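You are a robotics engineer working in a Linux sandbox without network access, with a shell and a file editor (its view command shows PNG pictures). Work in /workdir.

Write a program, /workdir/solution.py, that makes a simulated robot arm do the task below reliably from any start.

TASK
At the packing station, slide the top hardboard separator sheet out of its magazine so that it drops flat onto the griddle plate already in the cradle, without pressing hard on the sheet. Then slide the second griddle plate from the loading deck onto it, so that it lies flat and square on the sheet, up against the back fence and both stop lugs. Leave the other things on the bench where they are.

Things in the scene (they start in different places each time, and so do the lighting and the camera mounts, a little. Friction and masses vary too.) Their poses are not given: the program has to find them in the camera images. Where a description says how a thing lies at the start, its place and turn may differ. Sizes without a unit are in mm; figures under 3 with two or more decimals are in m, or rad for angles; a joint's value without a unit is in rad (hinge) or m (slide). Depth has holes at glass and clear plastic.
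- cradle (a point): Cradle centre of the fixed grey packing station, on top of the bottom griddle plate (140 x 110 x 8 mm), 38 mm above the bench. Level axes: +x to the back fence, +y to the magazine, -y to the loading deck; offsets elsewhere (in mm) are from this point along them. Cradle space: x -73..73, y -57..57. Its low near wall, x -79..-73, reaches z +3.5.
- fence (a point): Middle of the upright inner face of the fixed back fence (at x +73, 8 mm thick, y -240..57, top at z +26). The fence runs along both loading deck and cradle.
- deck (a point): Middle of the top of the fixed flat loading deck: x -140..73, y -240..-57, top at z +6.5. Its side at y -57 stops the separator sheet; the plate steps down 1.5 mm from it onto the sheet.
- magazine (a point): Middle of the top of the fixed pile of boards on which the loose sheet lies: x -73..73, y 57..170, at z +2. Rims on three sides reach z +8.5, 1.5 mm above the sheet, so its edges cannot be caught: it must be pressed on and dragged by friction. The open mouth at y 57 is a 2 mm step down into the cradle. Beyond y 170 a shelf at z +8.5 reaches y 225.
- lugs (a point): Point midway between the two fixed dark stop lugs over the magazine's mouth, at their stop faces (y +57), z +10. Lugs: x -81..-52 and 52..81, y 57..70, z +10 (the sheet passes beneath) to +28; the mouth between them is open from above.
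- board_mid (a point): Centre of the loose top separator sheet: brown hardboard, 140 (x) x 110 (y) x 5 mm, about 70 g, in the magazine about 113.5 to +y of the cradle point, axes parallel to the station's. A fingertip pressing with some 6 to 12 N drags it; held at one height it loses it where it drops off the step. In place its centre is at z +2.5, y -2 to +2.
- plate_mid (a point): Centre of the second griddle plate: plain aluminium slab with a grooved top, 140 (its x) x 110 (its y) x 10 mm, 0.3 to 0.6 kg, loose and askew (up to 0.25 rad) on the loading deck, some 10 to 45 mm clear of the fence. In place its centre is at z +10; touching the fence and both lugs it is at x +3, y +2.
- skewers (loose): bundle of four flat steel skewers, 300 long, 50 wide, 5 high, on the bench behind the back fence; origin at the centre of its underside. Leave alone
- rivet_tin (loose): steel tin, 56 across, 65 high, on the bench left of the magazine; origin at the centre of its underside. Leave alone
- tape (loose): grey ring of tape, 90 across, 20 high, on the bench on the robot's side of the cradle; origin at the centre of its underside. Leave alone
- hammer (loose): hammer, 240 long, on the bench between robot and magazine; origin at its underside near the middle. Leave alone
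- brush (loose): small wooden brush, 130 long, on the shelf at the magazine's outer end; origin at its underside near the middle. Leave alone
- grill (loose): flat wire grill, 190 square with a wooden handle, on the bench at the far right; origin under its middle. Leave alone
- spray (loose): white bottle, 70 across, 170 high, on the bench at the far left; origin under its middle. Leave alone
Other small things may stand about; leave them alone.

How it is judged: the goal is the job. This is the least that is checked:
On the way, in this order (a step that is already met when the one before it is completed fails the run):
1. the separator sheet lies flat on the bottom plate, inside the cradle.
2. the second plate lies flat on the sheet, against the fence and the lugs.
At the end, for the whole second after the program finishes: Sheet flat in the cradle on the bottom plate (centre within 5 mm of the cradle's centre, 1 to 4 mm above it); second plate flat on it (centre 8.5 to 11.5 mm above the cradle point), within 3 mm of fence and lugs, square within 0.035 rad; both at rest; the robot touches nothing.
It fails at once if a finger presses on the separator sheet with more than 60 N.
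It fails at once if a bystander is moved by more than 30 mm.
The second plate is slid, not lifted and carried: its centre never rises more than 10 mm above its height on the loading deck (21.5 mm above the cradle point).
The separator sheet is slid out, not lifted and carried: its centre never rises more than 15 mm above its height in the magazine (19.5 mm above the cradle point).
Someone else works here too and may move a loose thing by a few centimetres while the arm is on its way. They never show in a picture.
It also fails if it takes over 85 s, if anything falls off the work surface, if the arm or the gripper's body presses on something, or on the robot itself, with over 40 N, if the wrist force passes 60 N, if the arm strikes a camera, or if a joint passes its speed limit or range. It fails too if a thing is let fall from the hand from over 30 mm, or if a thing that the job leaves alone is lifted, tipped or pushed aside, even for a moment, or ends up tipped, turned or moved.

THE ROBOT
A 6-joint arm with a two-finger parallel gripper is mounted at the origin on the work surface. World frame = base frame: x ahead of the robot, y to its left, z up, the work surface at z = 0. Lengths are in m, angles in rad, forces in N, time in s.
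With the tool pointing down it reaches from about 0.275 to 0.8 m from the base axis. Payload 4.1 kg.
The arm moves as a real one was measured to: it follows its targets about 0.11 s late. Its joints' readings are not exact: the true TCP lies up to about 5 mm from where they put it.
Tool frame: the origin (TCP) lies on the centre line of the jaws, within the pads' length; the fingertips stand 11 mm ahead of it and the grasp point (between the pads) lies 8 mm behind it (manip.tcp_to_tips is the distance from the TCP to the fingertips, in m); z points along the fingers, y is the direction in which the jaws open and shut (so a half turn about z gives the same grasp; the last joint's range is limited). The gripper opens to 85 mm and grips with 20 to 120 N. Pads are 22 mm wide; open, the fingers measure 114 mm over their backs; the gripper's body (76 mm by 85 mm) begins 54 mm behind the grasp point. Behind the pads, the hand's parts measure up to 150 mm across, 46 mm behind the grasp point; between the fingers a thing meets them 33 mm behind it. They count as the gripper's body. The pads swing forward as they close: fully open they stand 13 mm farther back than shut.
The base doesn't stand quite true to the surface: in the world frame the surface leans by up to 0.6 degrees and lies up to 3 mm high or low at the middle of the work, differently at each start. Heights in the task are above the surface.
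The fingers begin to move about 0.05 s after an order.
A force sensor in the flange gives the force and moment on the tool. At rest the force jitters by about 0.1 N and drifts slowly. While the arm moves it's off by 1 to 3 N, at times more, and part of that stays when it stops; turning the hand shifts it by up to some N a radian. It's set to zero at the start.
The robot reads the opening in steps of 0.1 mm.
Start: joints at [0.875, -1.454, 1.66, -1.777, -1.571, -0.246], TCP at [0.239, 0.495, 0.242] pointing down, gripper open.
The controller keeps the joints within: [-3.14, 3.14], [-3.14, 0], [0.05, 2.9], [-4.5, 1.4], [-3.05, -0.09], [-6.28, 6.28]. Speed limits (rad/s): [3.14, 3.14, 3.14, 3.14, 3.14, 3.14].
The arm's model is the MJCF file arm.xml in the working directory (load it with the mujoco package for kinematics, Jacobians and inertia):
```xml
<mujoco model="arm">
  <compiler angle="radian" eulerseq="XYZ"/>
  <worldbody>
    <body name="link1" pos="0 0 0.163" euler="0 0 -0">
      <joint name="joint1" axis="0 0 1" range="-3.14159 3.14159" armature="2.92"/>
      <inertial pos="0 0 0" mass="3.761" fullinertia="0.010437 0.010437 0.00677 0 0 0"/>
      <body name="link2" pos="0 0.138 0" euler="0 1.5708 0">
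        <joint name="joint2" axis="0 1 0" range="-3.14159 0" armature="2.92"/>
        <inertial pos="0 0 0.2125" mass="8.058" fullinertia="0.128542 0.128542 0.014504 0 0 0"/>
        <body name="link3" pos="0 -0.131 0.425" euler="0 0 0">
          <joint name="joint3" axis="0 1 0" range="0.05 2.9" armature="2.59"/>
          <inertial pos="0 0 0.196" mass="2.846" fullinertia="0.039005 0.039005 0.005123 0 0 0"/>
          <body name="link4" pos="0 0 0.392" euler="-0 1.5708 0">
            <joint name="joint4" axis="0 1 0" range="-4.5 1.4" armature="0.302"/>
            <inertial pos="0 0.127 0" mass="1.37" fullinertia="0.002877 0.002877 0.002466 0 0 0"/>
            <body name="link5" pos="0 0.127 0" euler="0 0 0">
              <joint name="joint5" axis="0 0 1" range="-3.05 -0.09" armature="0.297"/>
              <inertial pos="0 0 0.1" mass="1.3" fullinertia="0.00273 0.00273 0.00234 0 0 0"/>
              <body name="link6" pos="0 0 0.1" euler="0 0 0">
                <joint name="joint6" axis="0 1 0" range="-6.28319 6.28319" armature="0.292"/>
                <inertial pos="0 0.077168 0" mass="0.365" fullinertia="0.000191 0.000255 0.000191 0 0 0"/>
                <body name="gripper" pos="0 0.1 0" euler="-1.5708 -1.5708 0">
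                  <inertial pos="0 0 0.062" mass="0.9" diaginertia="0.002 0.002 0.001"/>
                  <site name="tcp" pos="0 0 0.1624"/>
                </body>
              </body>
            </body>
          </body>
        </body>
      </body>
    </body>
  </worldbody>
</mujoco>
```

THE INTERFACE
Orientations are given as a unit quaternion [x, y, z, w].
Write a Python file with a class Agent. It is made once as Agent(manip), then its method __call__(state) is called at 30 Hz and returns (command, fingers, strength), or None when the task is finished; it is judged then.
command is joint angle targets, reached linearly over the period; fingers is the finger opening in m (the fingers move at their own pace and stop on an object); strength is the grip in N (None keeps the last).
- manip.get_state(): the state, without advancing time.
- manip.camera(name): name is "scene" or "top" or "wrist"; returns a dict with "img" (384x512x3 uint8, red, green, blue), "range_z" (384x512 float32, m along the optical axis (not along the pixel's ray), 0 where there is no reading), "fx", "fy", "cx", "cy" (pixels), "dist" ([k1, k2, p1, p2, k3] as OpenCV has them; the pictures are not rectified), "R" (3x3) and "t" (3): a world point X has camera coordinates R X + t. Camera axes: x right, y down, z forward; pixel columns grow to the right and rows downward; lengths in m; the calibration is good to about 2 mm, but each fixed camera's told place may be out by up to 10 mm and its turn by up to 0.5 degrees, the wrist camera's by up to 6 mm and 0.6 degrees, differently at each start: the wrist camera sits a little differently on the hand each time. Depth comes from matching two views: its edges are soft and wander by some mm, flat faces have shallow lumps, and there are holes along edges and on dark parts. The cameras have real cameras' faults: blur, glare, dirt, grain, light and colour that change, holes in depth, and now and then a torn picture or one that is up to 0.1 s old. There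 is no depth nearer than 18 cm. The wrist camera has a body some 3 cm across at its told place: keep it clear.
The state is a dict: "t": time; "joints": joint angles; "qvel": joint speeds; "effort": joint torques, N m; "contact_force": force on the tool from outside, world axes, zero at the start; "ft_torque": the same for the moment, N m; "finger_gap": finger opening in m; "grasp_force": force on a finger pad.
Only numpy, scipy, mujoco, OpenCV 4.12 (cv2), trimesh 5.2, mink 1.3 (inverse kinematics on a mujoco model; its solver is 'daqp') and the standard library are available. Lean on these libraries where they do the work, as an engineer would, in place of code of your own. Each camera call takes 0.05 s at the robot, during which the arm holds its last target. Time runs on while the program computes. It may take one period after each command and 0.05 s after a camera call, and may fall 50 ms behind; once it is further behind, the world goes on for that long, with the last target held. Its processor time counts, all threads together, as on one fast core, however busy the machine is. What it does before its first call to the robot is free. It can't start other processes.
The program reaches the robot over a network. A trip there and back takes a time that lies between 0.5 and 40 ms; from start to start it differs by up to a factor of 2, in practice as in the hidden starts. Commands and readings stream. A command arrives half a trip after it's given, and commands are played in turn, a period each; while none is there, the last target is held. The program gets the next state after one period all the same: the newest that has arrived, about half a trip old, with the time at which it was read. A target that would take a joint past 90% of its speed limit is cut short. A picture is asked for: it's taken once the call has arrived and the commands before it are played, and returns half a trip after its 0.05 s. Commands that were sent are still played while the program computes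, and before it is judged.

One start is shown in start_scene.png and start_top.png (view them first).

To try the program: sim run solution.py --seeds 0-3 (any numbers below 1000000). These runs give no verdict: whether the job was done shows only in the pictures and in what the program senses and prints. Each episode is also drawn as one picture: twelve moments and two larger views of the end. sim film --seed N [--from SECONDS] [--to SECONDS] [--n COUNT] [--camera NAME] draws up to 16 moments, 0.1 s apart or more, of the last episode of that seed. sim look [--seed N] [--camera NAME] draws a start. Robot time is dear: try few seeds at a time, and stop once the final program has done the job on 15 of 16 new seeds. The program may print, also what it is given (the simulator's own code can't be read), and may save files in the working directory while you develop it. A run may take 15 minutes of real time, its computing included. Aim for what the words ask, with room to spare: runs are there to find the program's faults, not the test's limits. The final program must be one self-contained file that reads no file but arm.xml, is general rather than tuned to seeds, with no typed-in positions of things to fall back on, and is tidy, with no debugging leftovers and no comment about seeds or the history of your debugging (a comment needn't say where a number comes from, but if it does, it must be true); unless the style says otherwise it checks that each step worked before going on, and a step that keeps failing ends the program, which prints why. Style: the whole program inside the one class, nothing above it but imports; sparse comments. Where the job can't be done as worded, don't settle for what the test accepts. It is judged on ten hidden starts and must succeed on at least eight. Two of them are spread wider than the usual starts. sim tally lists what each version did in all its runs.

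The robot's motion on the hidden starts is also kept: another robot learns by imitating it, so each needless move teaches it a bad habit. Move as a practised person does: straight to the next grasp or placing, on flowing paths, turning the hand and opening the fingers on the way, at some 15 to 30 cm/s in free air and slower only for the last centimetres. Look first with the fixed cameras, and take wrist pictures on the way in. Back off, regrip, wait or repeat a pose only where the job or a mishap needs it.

View /workdir/start_scene.png

View /workdir/start_top.png

```bash
cd /workdir; ls -la; sim --help; sim run --help; sim look --help; sim film --help; nproc; python -V
```

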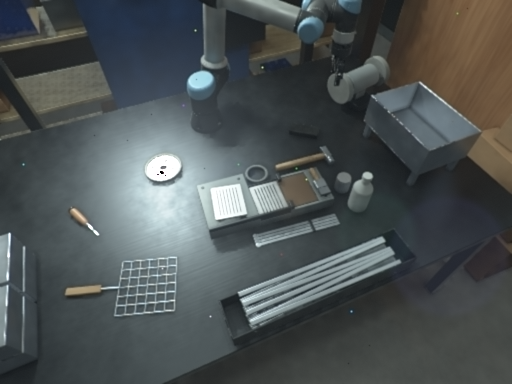

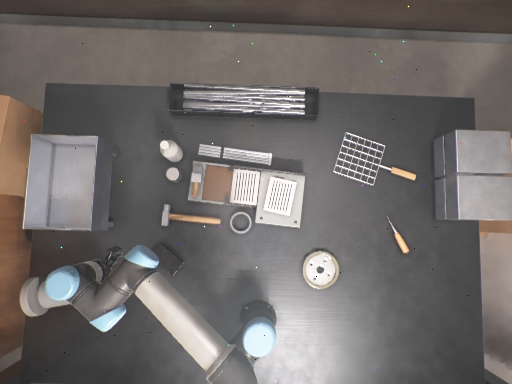

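```text
total 452
drwxr-xr-x  3 agent agent   4096 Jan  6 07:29 .
drwxr-xr-x 23 root  root    4096 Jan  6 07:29 ..
-rw-r--r--  1 agent agent   1908 Jan  1  1970 arm.xml
drwxr-xr-x  2 agent agent   4096 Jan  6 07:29 pics
-rw-r--r--  1 agent agent 215223 Jan  1  1970 start_scene.png
-rw-r--r--  1 agent agent 227372 Jan  1  1970 start_top.png
usage: sim [-h] {run,look,film,tally} ...

positional arguments:
  {run,look,film,tally}

options:
  -h, --help            show this help message and exit
usage: sim run [-h] [--seeds SEEDS] [--film] program

positional arguments:
  program

options:
  -h, --help     show this help message and exit
  --seeds SEEDS
  --film
usage: sim look [-h] [--seed SEED] [--camera CAMERA]

options:
  -h, --help       show this help message and exit
  --seed SEED
  --camera CAMERA
usage: sim film [-h] [--seed SEED] [--from START] [--to STOP] [--n N]
                [--camera CAMERA]

options:
  -h, --help       show this help message and exit
  --seed SEED
  --from START
  --to STOP
  --n N
  --camera CAMERA
4
Python 3.13.15
```

```bash
cd /workdir; cat > probe.py <<'E'
import numpy as np, pickle, time
class Agent:
    def __init__(s, manip):
        s.m=manip
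        print([a for a in dir(manip) if not a.startswith('_')], manip.tcp_to_tips)
    def __call__(s, st):
        d={n:s.m.camera(n) for n in ('top','scene','wrist')}
        d['st']=st
        pickle.dump(d,open('data/p_%d.pkl'%int(time.time()*1000),'wb'))
        print(st)
        for n in ('top','scene','wrist'): print(n,{k:v for k,v in d[n].items() if k not in('img','range_z')})
        return None
E
mkdir -p data; sim run probe.py --seeds 0-1; ls data pics; sim tally
python -c "
import cv2
a=cv2.imread('start_top.png')[130:250,150:330];b=cv2.imread('start_scene.png')[140:260,185:365]
cv2.imwrite('z.png',cv2.resize(cv2.vconcat([a,b]),None,fx=5,fy=5,interpolation=cv2.INTER_CUBIC))"
```

View /workdir/z.png

```text
seed 0: ran (1.46 s)
  peaks (forces smoothed over 0.04 s; joint_speed as a share of its limit): {'wrist_N': 0.02, 'joint_speed': 0.0}
  printed:
    ['PlanningError', 'camera', 'get_state', 'tcp_to_tips'] 0.011
    {'t': 0.0, 'joints': array([ 0.874884, -1.453512,  1.660032, -1.777296, -1.5708  , -0.246144]), 'qvel': array([ 4.97086087e-04, -4.29631334e-05, -7.19583122e-04, -3.00665340e-04,
           -7.57154564e-04, -4.44320866e-05]), 'effort': array([-3.33051708e-02, -2.80899626e+01, -2.26160153e+01, -2.51119059e+00,
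           -1.06315490e-02,  4.53066344e-03]), 'contact_force': array([0., 0., 0.]), 'ft_torque': array([-7.94501187e-05, -1.11788855e-03,  6.76222411e-04]), 'grasp_force': 0.0, 'finger_gap': 0.085436}
    top {'fx': 313.92800000000005, 'fy': 313.528, 'cx': 257.972, 'cy': 191.51600000000002, 'dist': array([-5.412e-02,  6.110e-02, -9.800e-04, -9.000e-05, -2.060e-02]), 'R': array([[ 0.00823334, -0.99994657, -0.00625127],
           [-0.99558871, -0.00761284, -0.09351561],
           [ 0.09346302,  0.00699364, -0.99559819]]), 't': array([0.01579761, 0.50874983, 1.27357324])}
    scene {'fx': 340.928, 'fy': 340.928, 'cx': 255.5, 'cy': 191.5, 'dist': array([-0.05,  0.06,  0.  ,  0.  ,  0.  ]), 'R': array([[ 0.38732953,  0.92186169,  0.01211871],
           [ 0.7133574 , -0.29134555, -0.6373688 ],
           [-0.58403515,  0.25551673, -0.77046359]]), 't': array([-0.20755123, -0.30539735,  1.61515578])}
    wrist {'fx': 345.29066666666665, 'fy': 346.528, 'cx': 255.5, 'cy': 191.5, 'dist': array([-0.06029,  0.06   ,  0.     ,  0.     ,  0.     ]), 'R': array([[ 0.90059252, -0.43466327, -0.00097598],
           [-0.41769672, -0.86605586,  0.27473024],
           [-0.1202604 , -0.24701233, -0.96152085]]), 't': array([-0.02211867,  0.4938512 ,  0.52954393])}
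seed 1: ran (1.45 s)
  peaks (forces smoothed over 0.04 s; joint_speed as a share of its limit): {'wrist_N': 0.03, 'joint_speed': 0.0}
  printed:
    ['PlanningError', 'camera', 'get_state', 'tcp_to_tips'] 0.011
    {'t': 0.0, 'joints': array([ 0.874908, -1.453488,  1.660008, -1.77732 , -1.570788, -0.246084]), 'qvel': array([-2.22702877e-04,  9.91995087e-05, -1.96994142e-04, -2.61015270e-04,
            5.00538012e-04,  6.08908759e-04]), 'effort': array([-2.55705136e-01, -2.77204259e+01, -2.26694307e+01, -2.52564693e+00,
           -1.96110127e-03,  1.04486887e-02]), 'contact_force': array([0., 0., 0.]), 'ft_torque': array([0.01295696, 0.00863748, 0.00488233]), 'grasp_force': 0.0, 'finger_gap': 0.085436}
    top {'fx': 313.92800000000005, 'fy': 313.528, 'cx': 257.972, 'cy': 191.51600000000002, 'dist': array([-5.412e-02,  6.110e-02, -9.800e-04, -9.000e-05, -2.060e-02]), 'R': array([[ 0.01462121, -0.99967375,  0.02094308],
           [-0.99592165, -0.01642489, -0.08871462],
           [ 0.08902967, -0.01956056, -0.99583689]]), 't': array([0.00816092, 0.5059642 , 1.2530415 ])}
    scene {'fx': 340.928, 'fy': 340.928, 'cx': 255.5, 'cy': 191.5, 'dist': array([-0.05,  0.06,  0.  ,  0.  ,  0.  ]), 'R': array([[ 0.39764737,  0.91744133, -0.01334037],
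           [ 0.72214176, -0.32190163, -0.61228312],
           [-0.56602813,  0.23383914, -0.79052603]]), 't': array([-0.21884321, -0.34515345,  1.58938555])}
    wrist {'fx': 345.29066666666665, 'fy': 346.528, 'cx': 255.5, 'cy': 191.5, 'dist': array([-0.06029,  0.06   ,  0.     ,  0.     ,  0.     ]), 'R': array([[ 0.90059254, -0.43466323, -0.00097581],
           [-0.41769671, -0.86605583,  0.27473033],
           [-0.12026028, -0.24701249, -0.96152082]]), 't': array([-0.02211623,  0.49385064,  0.52954693])}
2 run
data:
p_1799220715547.pkl
p_1799220715550.pkl

pics:
version 1, probe.py: 2 runs, on seeds 0-1; peak wrist force 0 N, highest fall 0 mm, largest shift of a thing to be left alone 0 mm
The program as it stands hasn't run.
```

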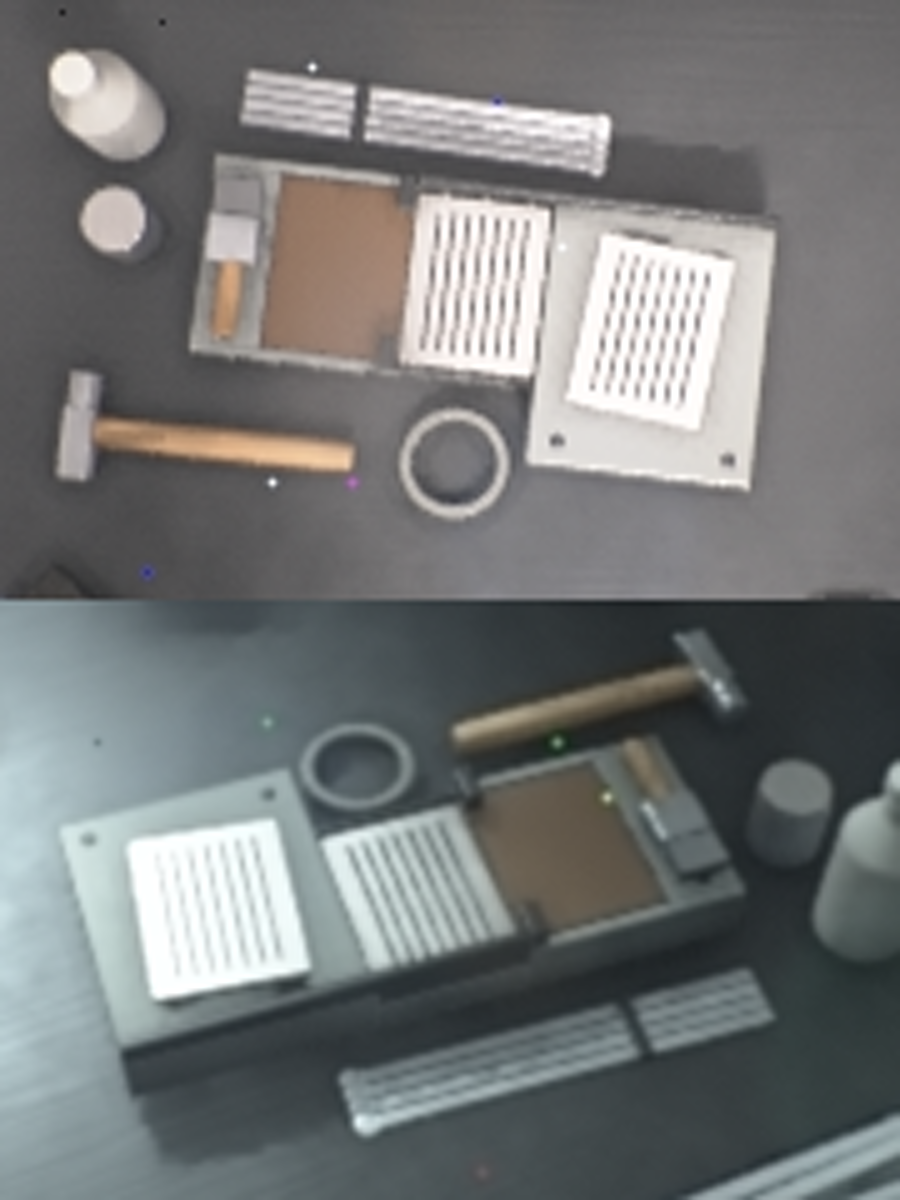

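```bash
cd /workdir; for s in 1 2 3 4 5 6 7 8 9; do sim look --seed $s --camera top; done; sim look --seed 0 --camera wrist; ls -la pics .
```

```text
picture: /workdir/pics/look_1.png
picture: /workdir/pics/look_2.png
picture: /workdir/pics/look_3.png
picture: /workdir/pics/look_4.png
picture: /workdir/pics/look_5.png
picture: /workdir/pics/look_6.png
picture: /workdir/pics/look_7.png
picture: /workdir/pics/look_8.png
picture: /workdir/pics/look_9.png
picture: /workdir/pics/look_10.png
.:
total 1304
drwxr-xr-x  4 agent agent   4096 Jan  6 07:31 .
drwxr-xr-x 23 root  root    4096 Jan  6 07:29 ..
-rw-r--r--  1 agent agent   1908 Jan  1  1970 arm.xml
drwxr-xr-x  2 agent agent   4096 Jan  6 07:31 data
drwxr-xr-x  2 agent agent   4096 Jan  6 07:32 pics
-rw-r--r--  1 agent agent    500 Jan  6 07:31 probe.py
-rw-r--r--  1 agent agent 215223 Jan  1  1970 start_scene.png
-rw-r--r--  1 agent agent 227372 Jan  1  1970 start_top.png
-rw-r--r--  1 agent agent 860178 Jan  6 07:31 z.png

pics:
total 2992
drwxr-xr-x 2 agent agent   4096 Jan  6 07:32 .
drwxr-xr-x 4 agent agent   4096 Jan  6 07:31 ..
-rw-r--r-- 1 agent agent 237005 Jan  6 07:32 look_1.png
-rw-r--r-- 1 agent agent 243401 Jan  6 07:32 look_10.png
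-rw-r--r-- 1 agent agent 402311 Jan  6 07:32 look_2.png
-rw-r--r-- 1 agent agent 301798 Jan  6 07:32 look_3.png
-rw-r--r-- 1 agent agent 232390 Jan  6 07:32 look_4.png
-rw-r--r-- 1 agent agent 221559 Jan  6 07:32 look_5.png
-rw-r--r-- 1 agent agent 450914 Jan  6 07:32 look_6.png
-rw-r--r-- 1 agent agent 227514 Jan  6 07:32 look_7.png
-rw-r--r-- 1 agent agent 271605 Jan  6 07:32 look_8.png
-rw-r--r-- 1 agent agent 445679 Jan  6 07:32 look_9.png
```

```bash
cd /workdir; python -c "
import cv2
I=[cv2.imread('pics/look_%d.png'%i) for i in range(1,10)]
cv2.imwrite('z.png',cv2.vconcat([cv2.hconcat(I[i*3:i*3+3]) for i in range(3)]))
import pickle,glob,numpy as np
rows=[]
for f in sorted(glob.glob('data/p_*')):
  d=pickle.load(open(f,'rb'));r=[]
  for n in ('top','scene','wrist'):
    c=d[n];v,u=np.mgrid[:384,:512]
    K=np.array([[c['fx'],0,c['cx']],[0,c['fy'],c['cy']],[0,0,1]])
    p=cv2.undistortPoints(np.c_[u.ravel(),v.ravel()].astype(float)[:,None],K,c['dist'])[:,0]
    X=(np.c_[p,np.ones(len(p))]*c['range_z'].reshape(-1,1)-c['t'])@c['R']
    z=X[:,2].reshape(384,512)
    im=cv2.applyColorMap(np.clip((z+.02)/.1*255,0,255).astype('u1'),cv2.COLORMAP_TURBO);im[c['range_z']==0]=0
    r.append(im)
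  rows.append(cv2.hconcat(r))
rows.append(cv2.hconcat([d[n]['img'][...,::-1] for n in ('top','scene','wrist')]))
cv2.imwrite('z2.png',cv2.vconcat(rows))
"
```

View /workdir/z.png

View /workdir/z2.png

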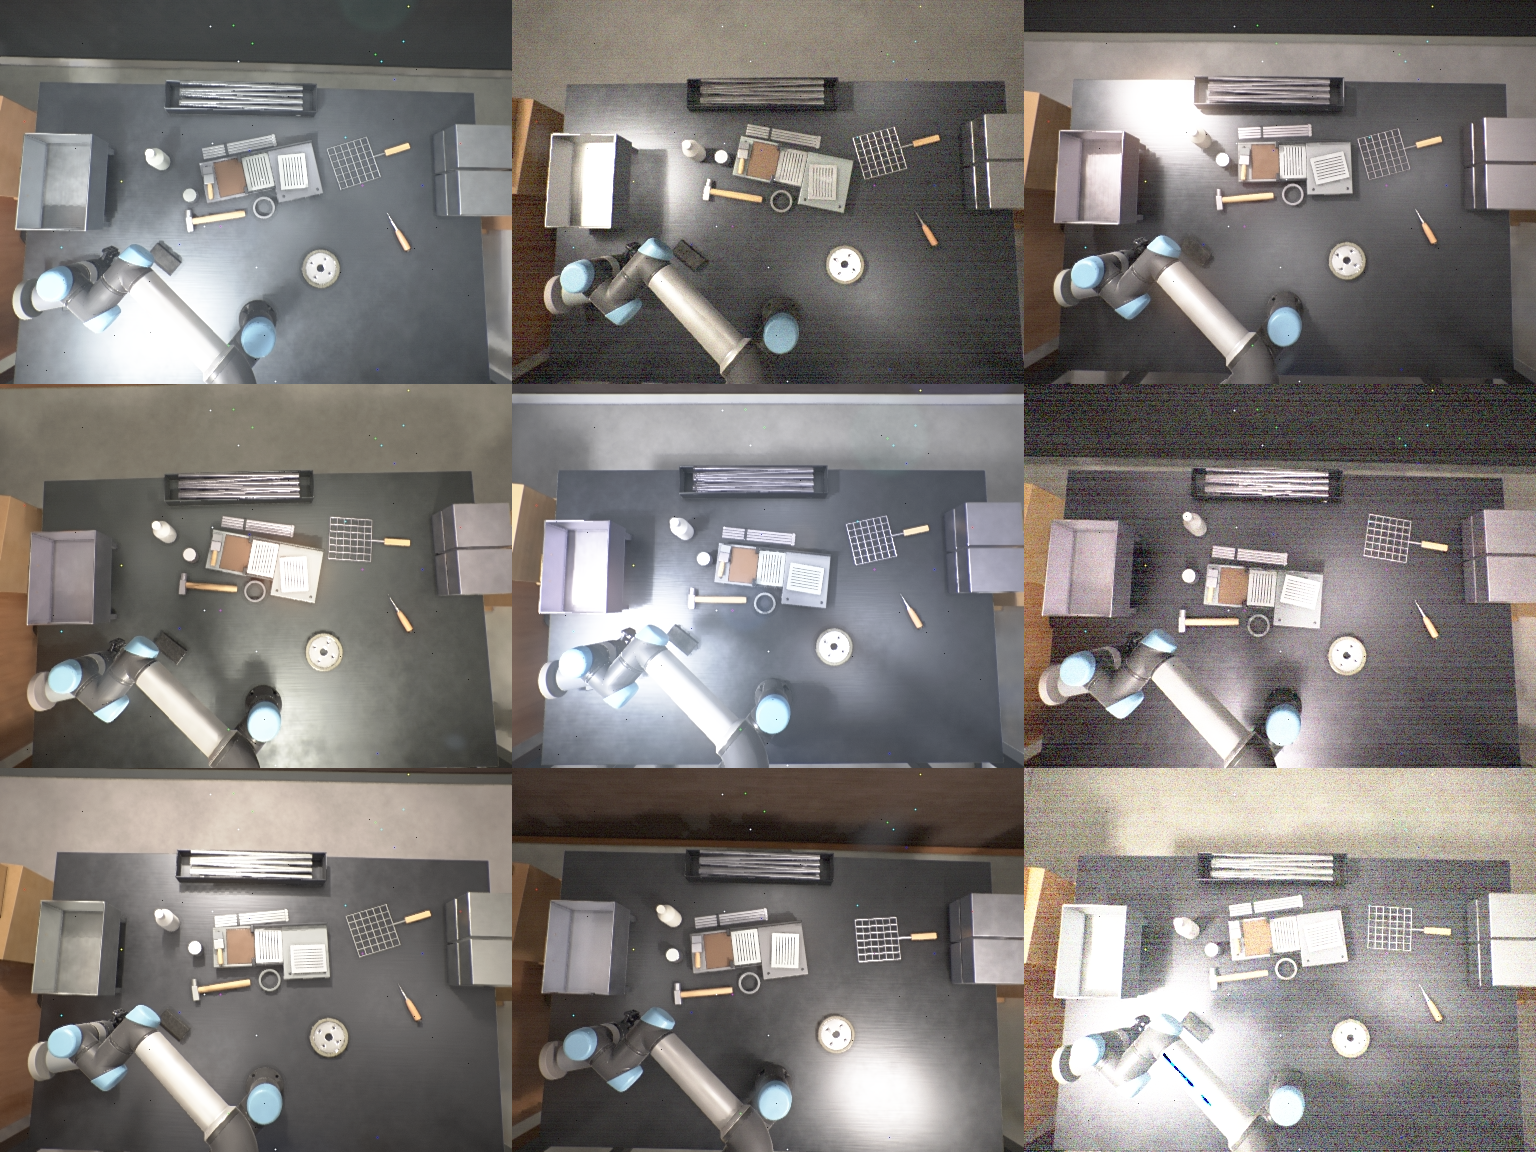

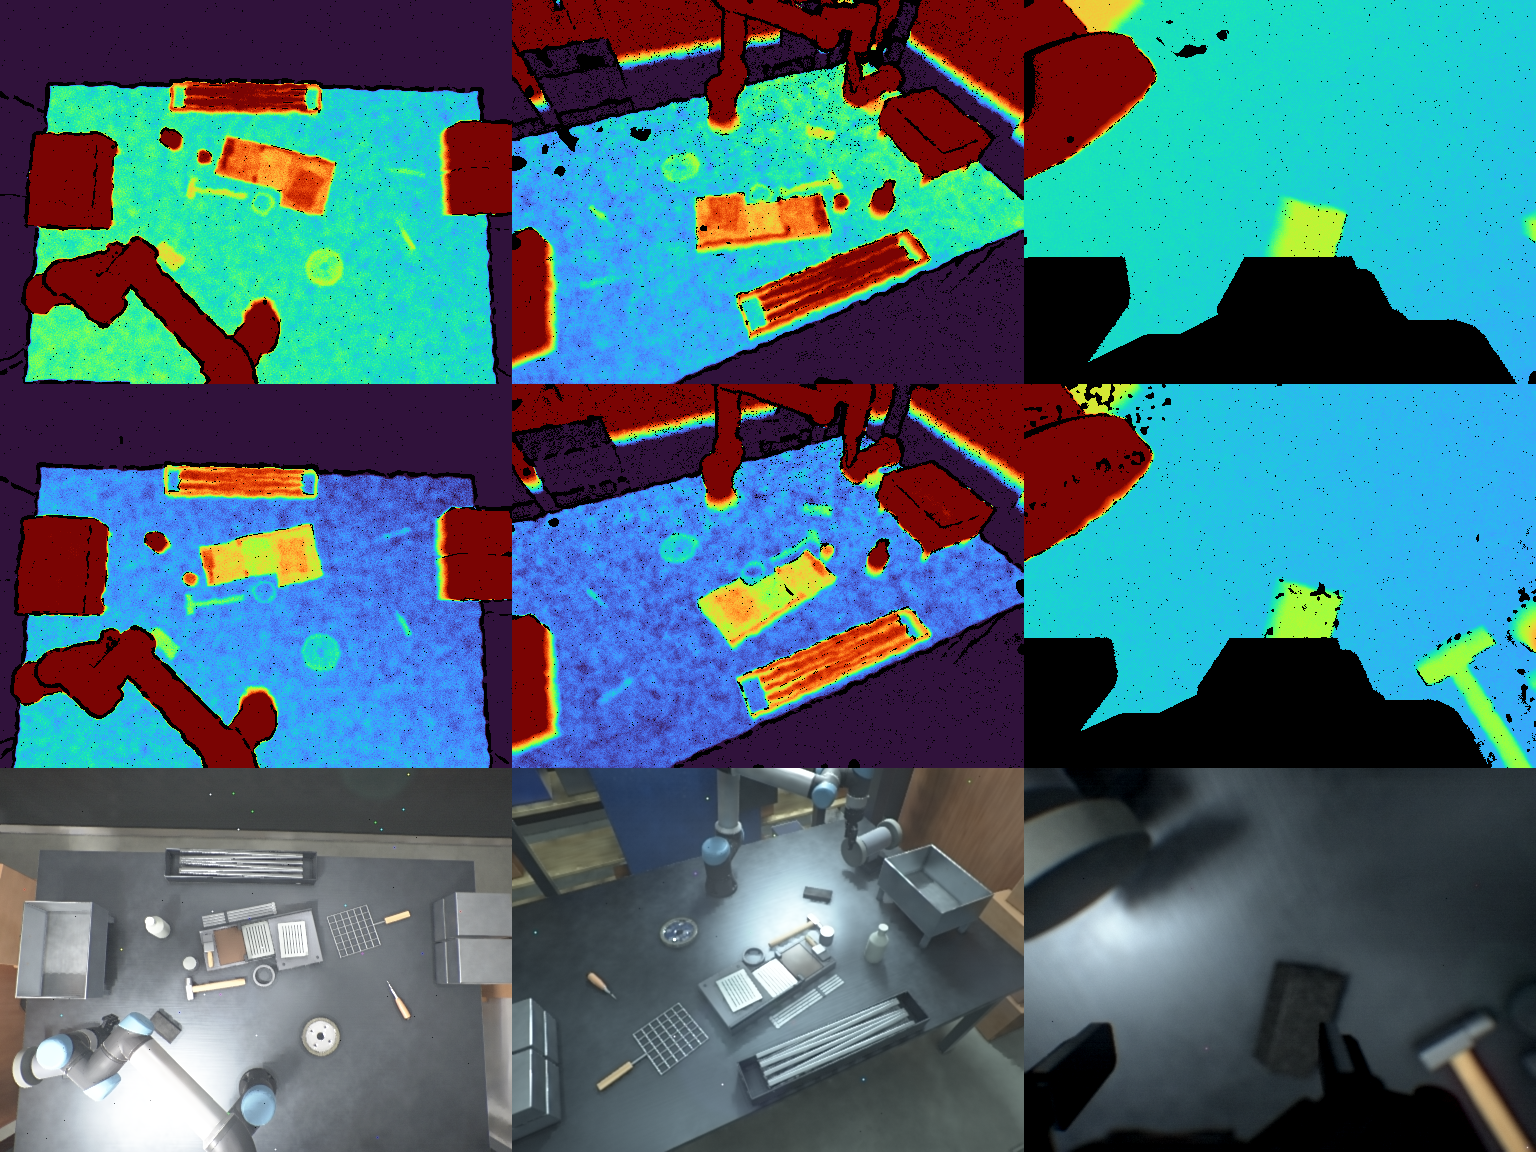

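```bash
cd /workdir; cat > probe.py <<'E'
import numpy as np, pickle, time, cv2, mujoco
from scipy.optimize import least_squares
from scipy.spatial.transform import Rotation as Rot
class Agent:
    DT=1/30
    BOX=[(-.140,.081,-.240,-.057,.0445),(-.079,.081,-.057,.057,.038),(-.081,.081,.057,.225,.046)]
    def __init__(s, manip):
        s.m=manip
        s.model=mujoco.MjModel.from_xml_path('arm.xml'); s.data=mujoco.MjData(s.model)
        s.log=[];s.pics=[];s.gap=.05;s.g=s.run();s.tag=''
    def fk(s,q):
        s.data.qpos[:]=q;mujoco.mj_kinematics(s.model,s.data);mujoco.mj_comPos(s.model,s.data)
        return s.data.site_xpos[0].copy(),s.data.site_xmat[0].reshape(3,3).copy()
    def ik(s,p,yaw):
        c,n=np.cos(yaw),np.sin(yaw)
        R=np.array([[-n,c,0],[c,n,0],[0,0,-1.]])
        if s.flip: R=R@np.diag([-1,-1,1])
        q=s.q.copy();J=np.zeros((6,6))
        for _ in range(4):
            P,M=s.fk(q);mujoco.mj_jacSite(s.model,s.data,J[:3],J[3:],0)
            q+=np.linalg.solve(J,np.r_[p-P,Rot.from_matrix(R@M.T).as_rotvec()])
        return q
    def cloud(s,c):
        v,u=np.nonzero(c['range_z']>0)
        K=np.array([[c['fx'],0,c['cx']],[0,c['fy'],c['cy']],[0,0,1]])
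        p=cv2.undistortPoints(np.c_[u,v].astype(float)[:,None],K,c['dist'])[:,0]
        return (np.c_[p,np.ones(len(p))]*c['range_z'][v,u,None]-c['t'])@c['R']
    def locate(s,c):
        X=s.cloud(c);X=X[(X[:,0]>.15)&(X[:,0]<.9)&(abs(X[:,1])<.55)]
        A=np.c_[X[:,:2],np.ones(len(X))];k=abs(X[:,2]-np.median(X[:,2]))<.015
        for t in(.008,.005,.005):
            w=np.linalg.lstsq(A[k],X[k,2],rcond=None)[0];h=X[:,2]-A@w;k=abs(h)<t
        r=.006;i=((X[:,:2]-[.15,-.55])/r).astype(int);G=np.zeros((126,185),'f4');N=G.copy()
        np.add.at(G,tuple(i.T),np.where((h>.028)&(h<.07),1,-1));np.add.at(N,tuple(i.T),1);G/=np.maximum(N,1)
        G=np.pad(G,48);g=np.mgrid[-48:49,-48:49]*r;best=(-1e9,)
        for a in np.arange(-.8,.8,.02):
            x=np.cos(a)*g[0]+np.sin(a)*g[1];y=-np.sin(a)*g[0]+np.cos(a)*g[1]
            d=np.min([np.maximum(np.maximum(b[0]-x,x-b[1]),np.maximum(b[2]-y,y-b[3])) for b in s.BOX],0)
            T=np.where(d<=0,1,np.where(d<.025,-1,0)).astype('f4')
            _,v,_,l=cv2.minMaxLoc(cv2.matchTemplate(G,T,cv2.TM_CCORR))
            best=max(best,(v/abs(T).sum(),.15+(l[1]+.5)*r,-.55+(l[0]+.5)*r,a))
        print(best);return best[1:]
    def W(s,x,y,z):
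        c,n=np.cos(s.S[2]),np.sin(s.S[2]);return np.array([s.S[0]+c*x-n*y,s.S[1]+n*x+c*y,z+.038])
    def move(s,p,yaw,T):
        p0,y0=s.p.copy(),s.yaw;n=int(T*30)
        for i in range(1,n+1):
            u=i/n;u=u*u*(3-2*u);s.p=p0+(p-p0)*u;s.yaw=y0+(yaw-y0)*u;yield
    def snap(s,n='wrist'):
        c=s.m.camera(n);c['tag']=s.tag;c['name']=n;c['st']=s.st;s.pics.append(c);return c
    def wait(s,n):
        for _ in range(n):yield
    def run(s):
        s.q=s.st['joints'].copy();s.p,R=s.fk(s.q);s.flip=R[0,1]<0;print(R)
        ax=R[:,1]*(-1 if s.flip else 1);s.yaw=np.arctan2(ax[1],ax[0])
        c=s.snap('wrist');print('cam in tool',R.T@(-c['R'].T@c['t']-s.p))
        s.snap('scene');s.S=s.locate(s.snap('top'));a=s.S[2];ey=s.W(0,1,0)-s.W(0,0,0)
        yield
        yield from s.move(s.W(0,.095,.19),a,2.2);yield from s.wait(6);s.snap()
        yield from s.move(s.W(0,.095,.12),a,.6);yield from s.wait(6);s.snap()
        s.gap=.03
        yield from s.move(s.W(0,.095,.07),a,.6);yield from s.wait(6);s.snap()
        yield from s.move(s.W(0,.095,.033),a,.6);yield from s.wait(10)
        s.tag='touch';f0=s.st['contact_force'].copy()
        while s.st['contact_force'][2]-f0[2]<3: s.p[2]-=.008*s.DT;yield
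        yield from s.wait(20);s.snap()
        s.tag='drag'
        for i in range(150):
            f=s.st['contact_force'][2]-f0[2]
            s.p+=-ey*.125/150;s.p[2]+=np.clip((f-9)*.0003,-.01,.01)*s.DT;yield
        yield from s.wait(10);s.snap();s.tag='up'
        yield from s.move(s.p+[0,0,.06],a,.6);s.gap=.06;yield from s.wait(6);s.snap()
        for y,z in((-.13,.13),(-.22,.13),(-.22,.07)):
            yield from s.move(s.W(-.02,y,z),a,.8);yield from s.wait(6);s.snap()
    def __call__(s, st):
        s.st=st
        try: next(s.g)
        except StopIteration:
            pickle.dump((s.S,s.log,s.pics),open('data/r_%.3f.pkl'%s.S[0],'wb'));return None
        s.q=s.ik(s.p,s.yaw)
        s.log.append((s.tag,st['t'],s.p.copy(),s.fk(st['joints'])[0],st['contact_force'],st['ft_torque'],st['finger_gap']))
        return s.q,s.gap,60
E
python -c "
import probe,pickle,glob
a=probe.Agent(None)
for f in glob.glob('data/p_*'): a.locate(pickle.load(open(f,'rb'))['top']);a.locate(pickle.load(open(f,'rb'))['scene'])
"; sim run probe.py --seeds 0; ls data pics
```

```text
(np.float32(0.908116), 0.609, -0.04300000000000004, np.float64(-0.23999999999999955))
(np.float32(0.79647684), 0.597, -0.04300000000000004, np.float64(-0.23999999999999955))
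(np.float32(0.9122934), 0.591, 0.017000000000000015, np.float64(0.22000000000000086))
(np.float32(0.8018742), 0.597, 0.01100000000000001, np.float64(0.22000000000000086))
seed 0: ran (18.13 s, 0.14 s of it while the program computed)
  peaks (forces smoothed over 0.04 s; joint_speed as a share of its limit): {'wrist_N': 11.12, 'joint_speed': 0.29}
  printed:
    [[ 4.34753605e-01  9.00549445e-01 -1.16139269e-05]
     [ 9.00549445e-01 -4.34753605e-01 -2.51901101e-05]
     [-2.77341362e-05  4.92575737e-07 -1.00000000e+00]]
    cam in tool [ 0.07035902  0.02240837 -0.13117772]
    (np.float32(0.9141615), 0.609, -0.04300000000000004, np.float64(-0.23999999999999955))
seed 0 drawn, picture: /workdir/pics/film_3_0.png
1 run
data:
p_1799220715547.pkl
p_1799220715550.pkl
r_0.609.pkl

pics:
film_3_0.png
look_1.png
look_10.png
look_2.png
look_3.png
look_4.png
look_5.png
look_6.png
look_7.png
look_8.png
look_9.png
```

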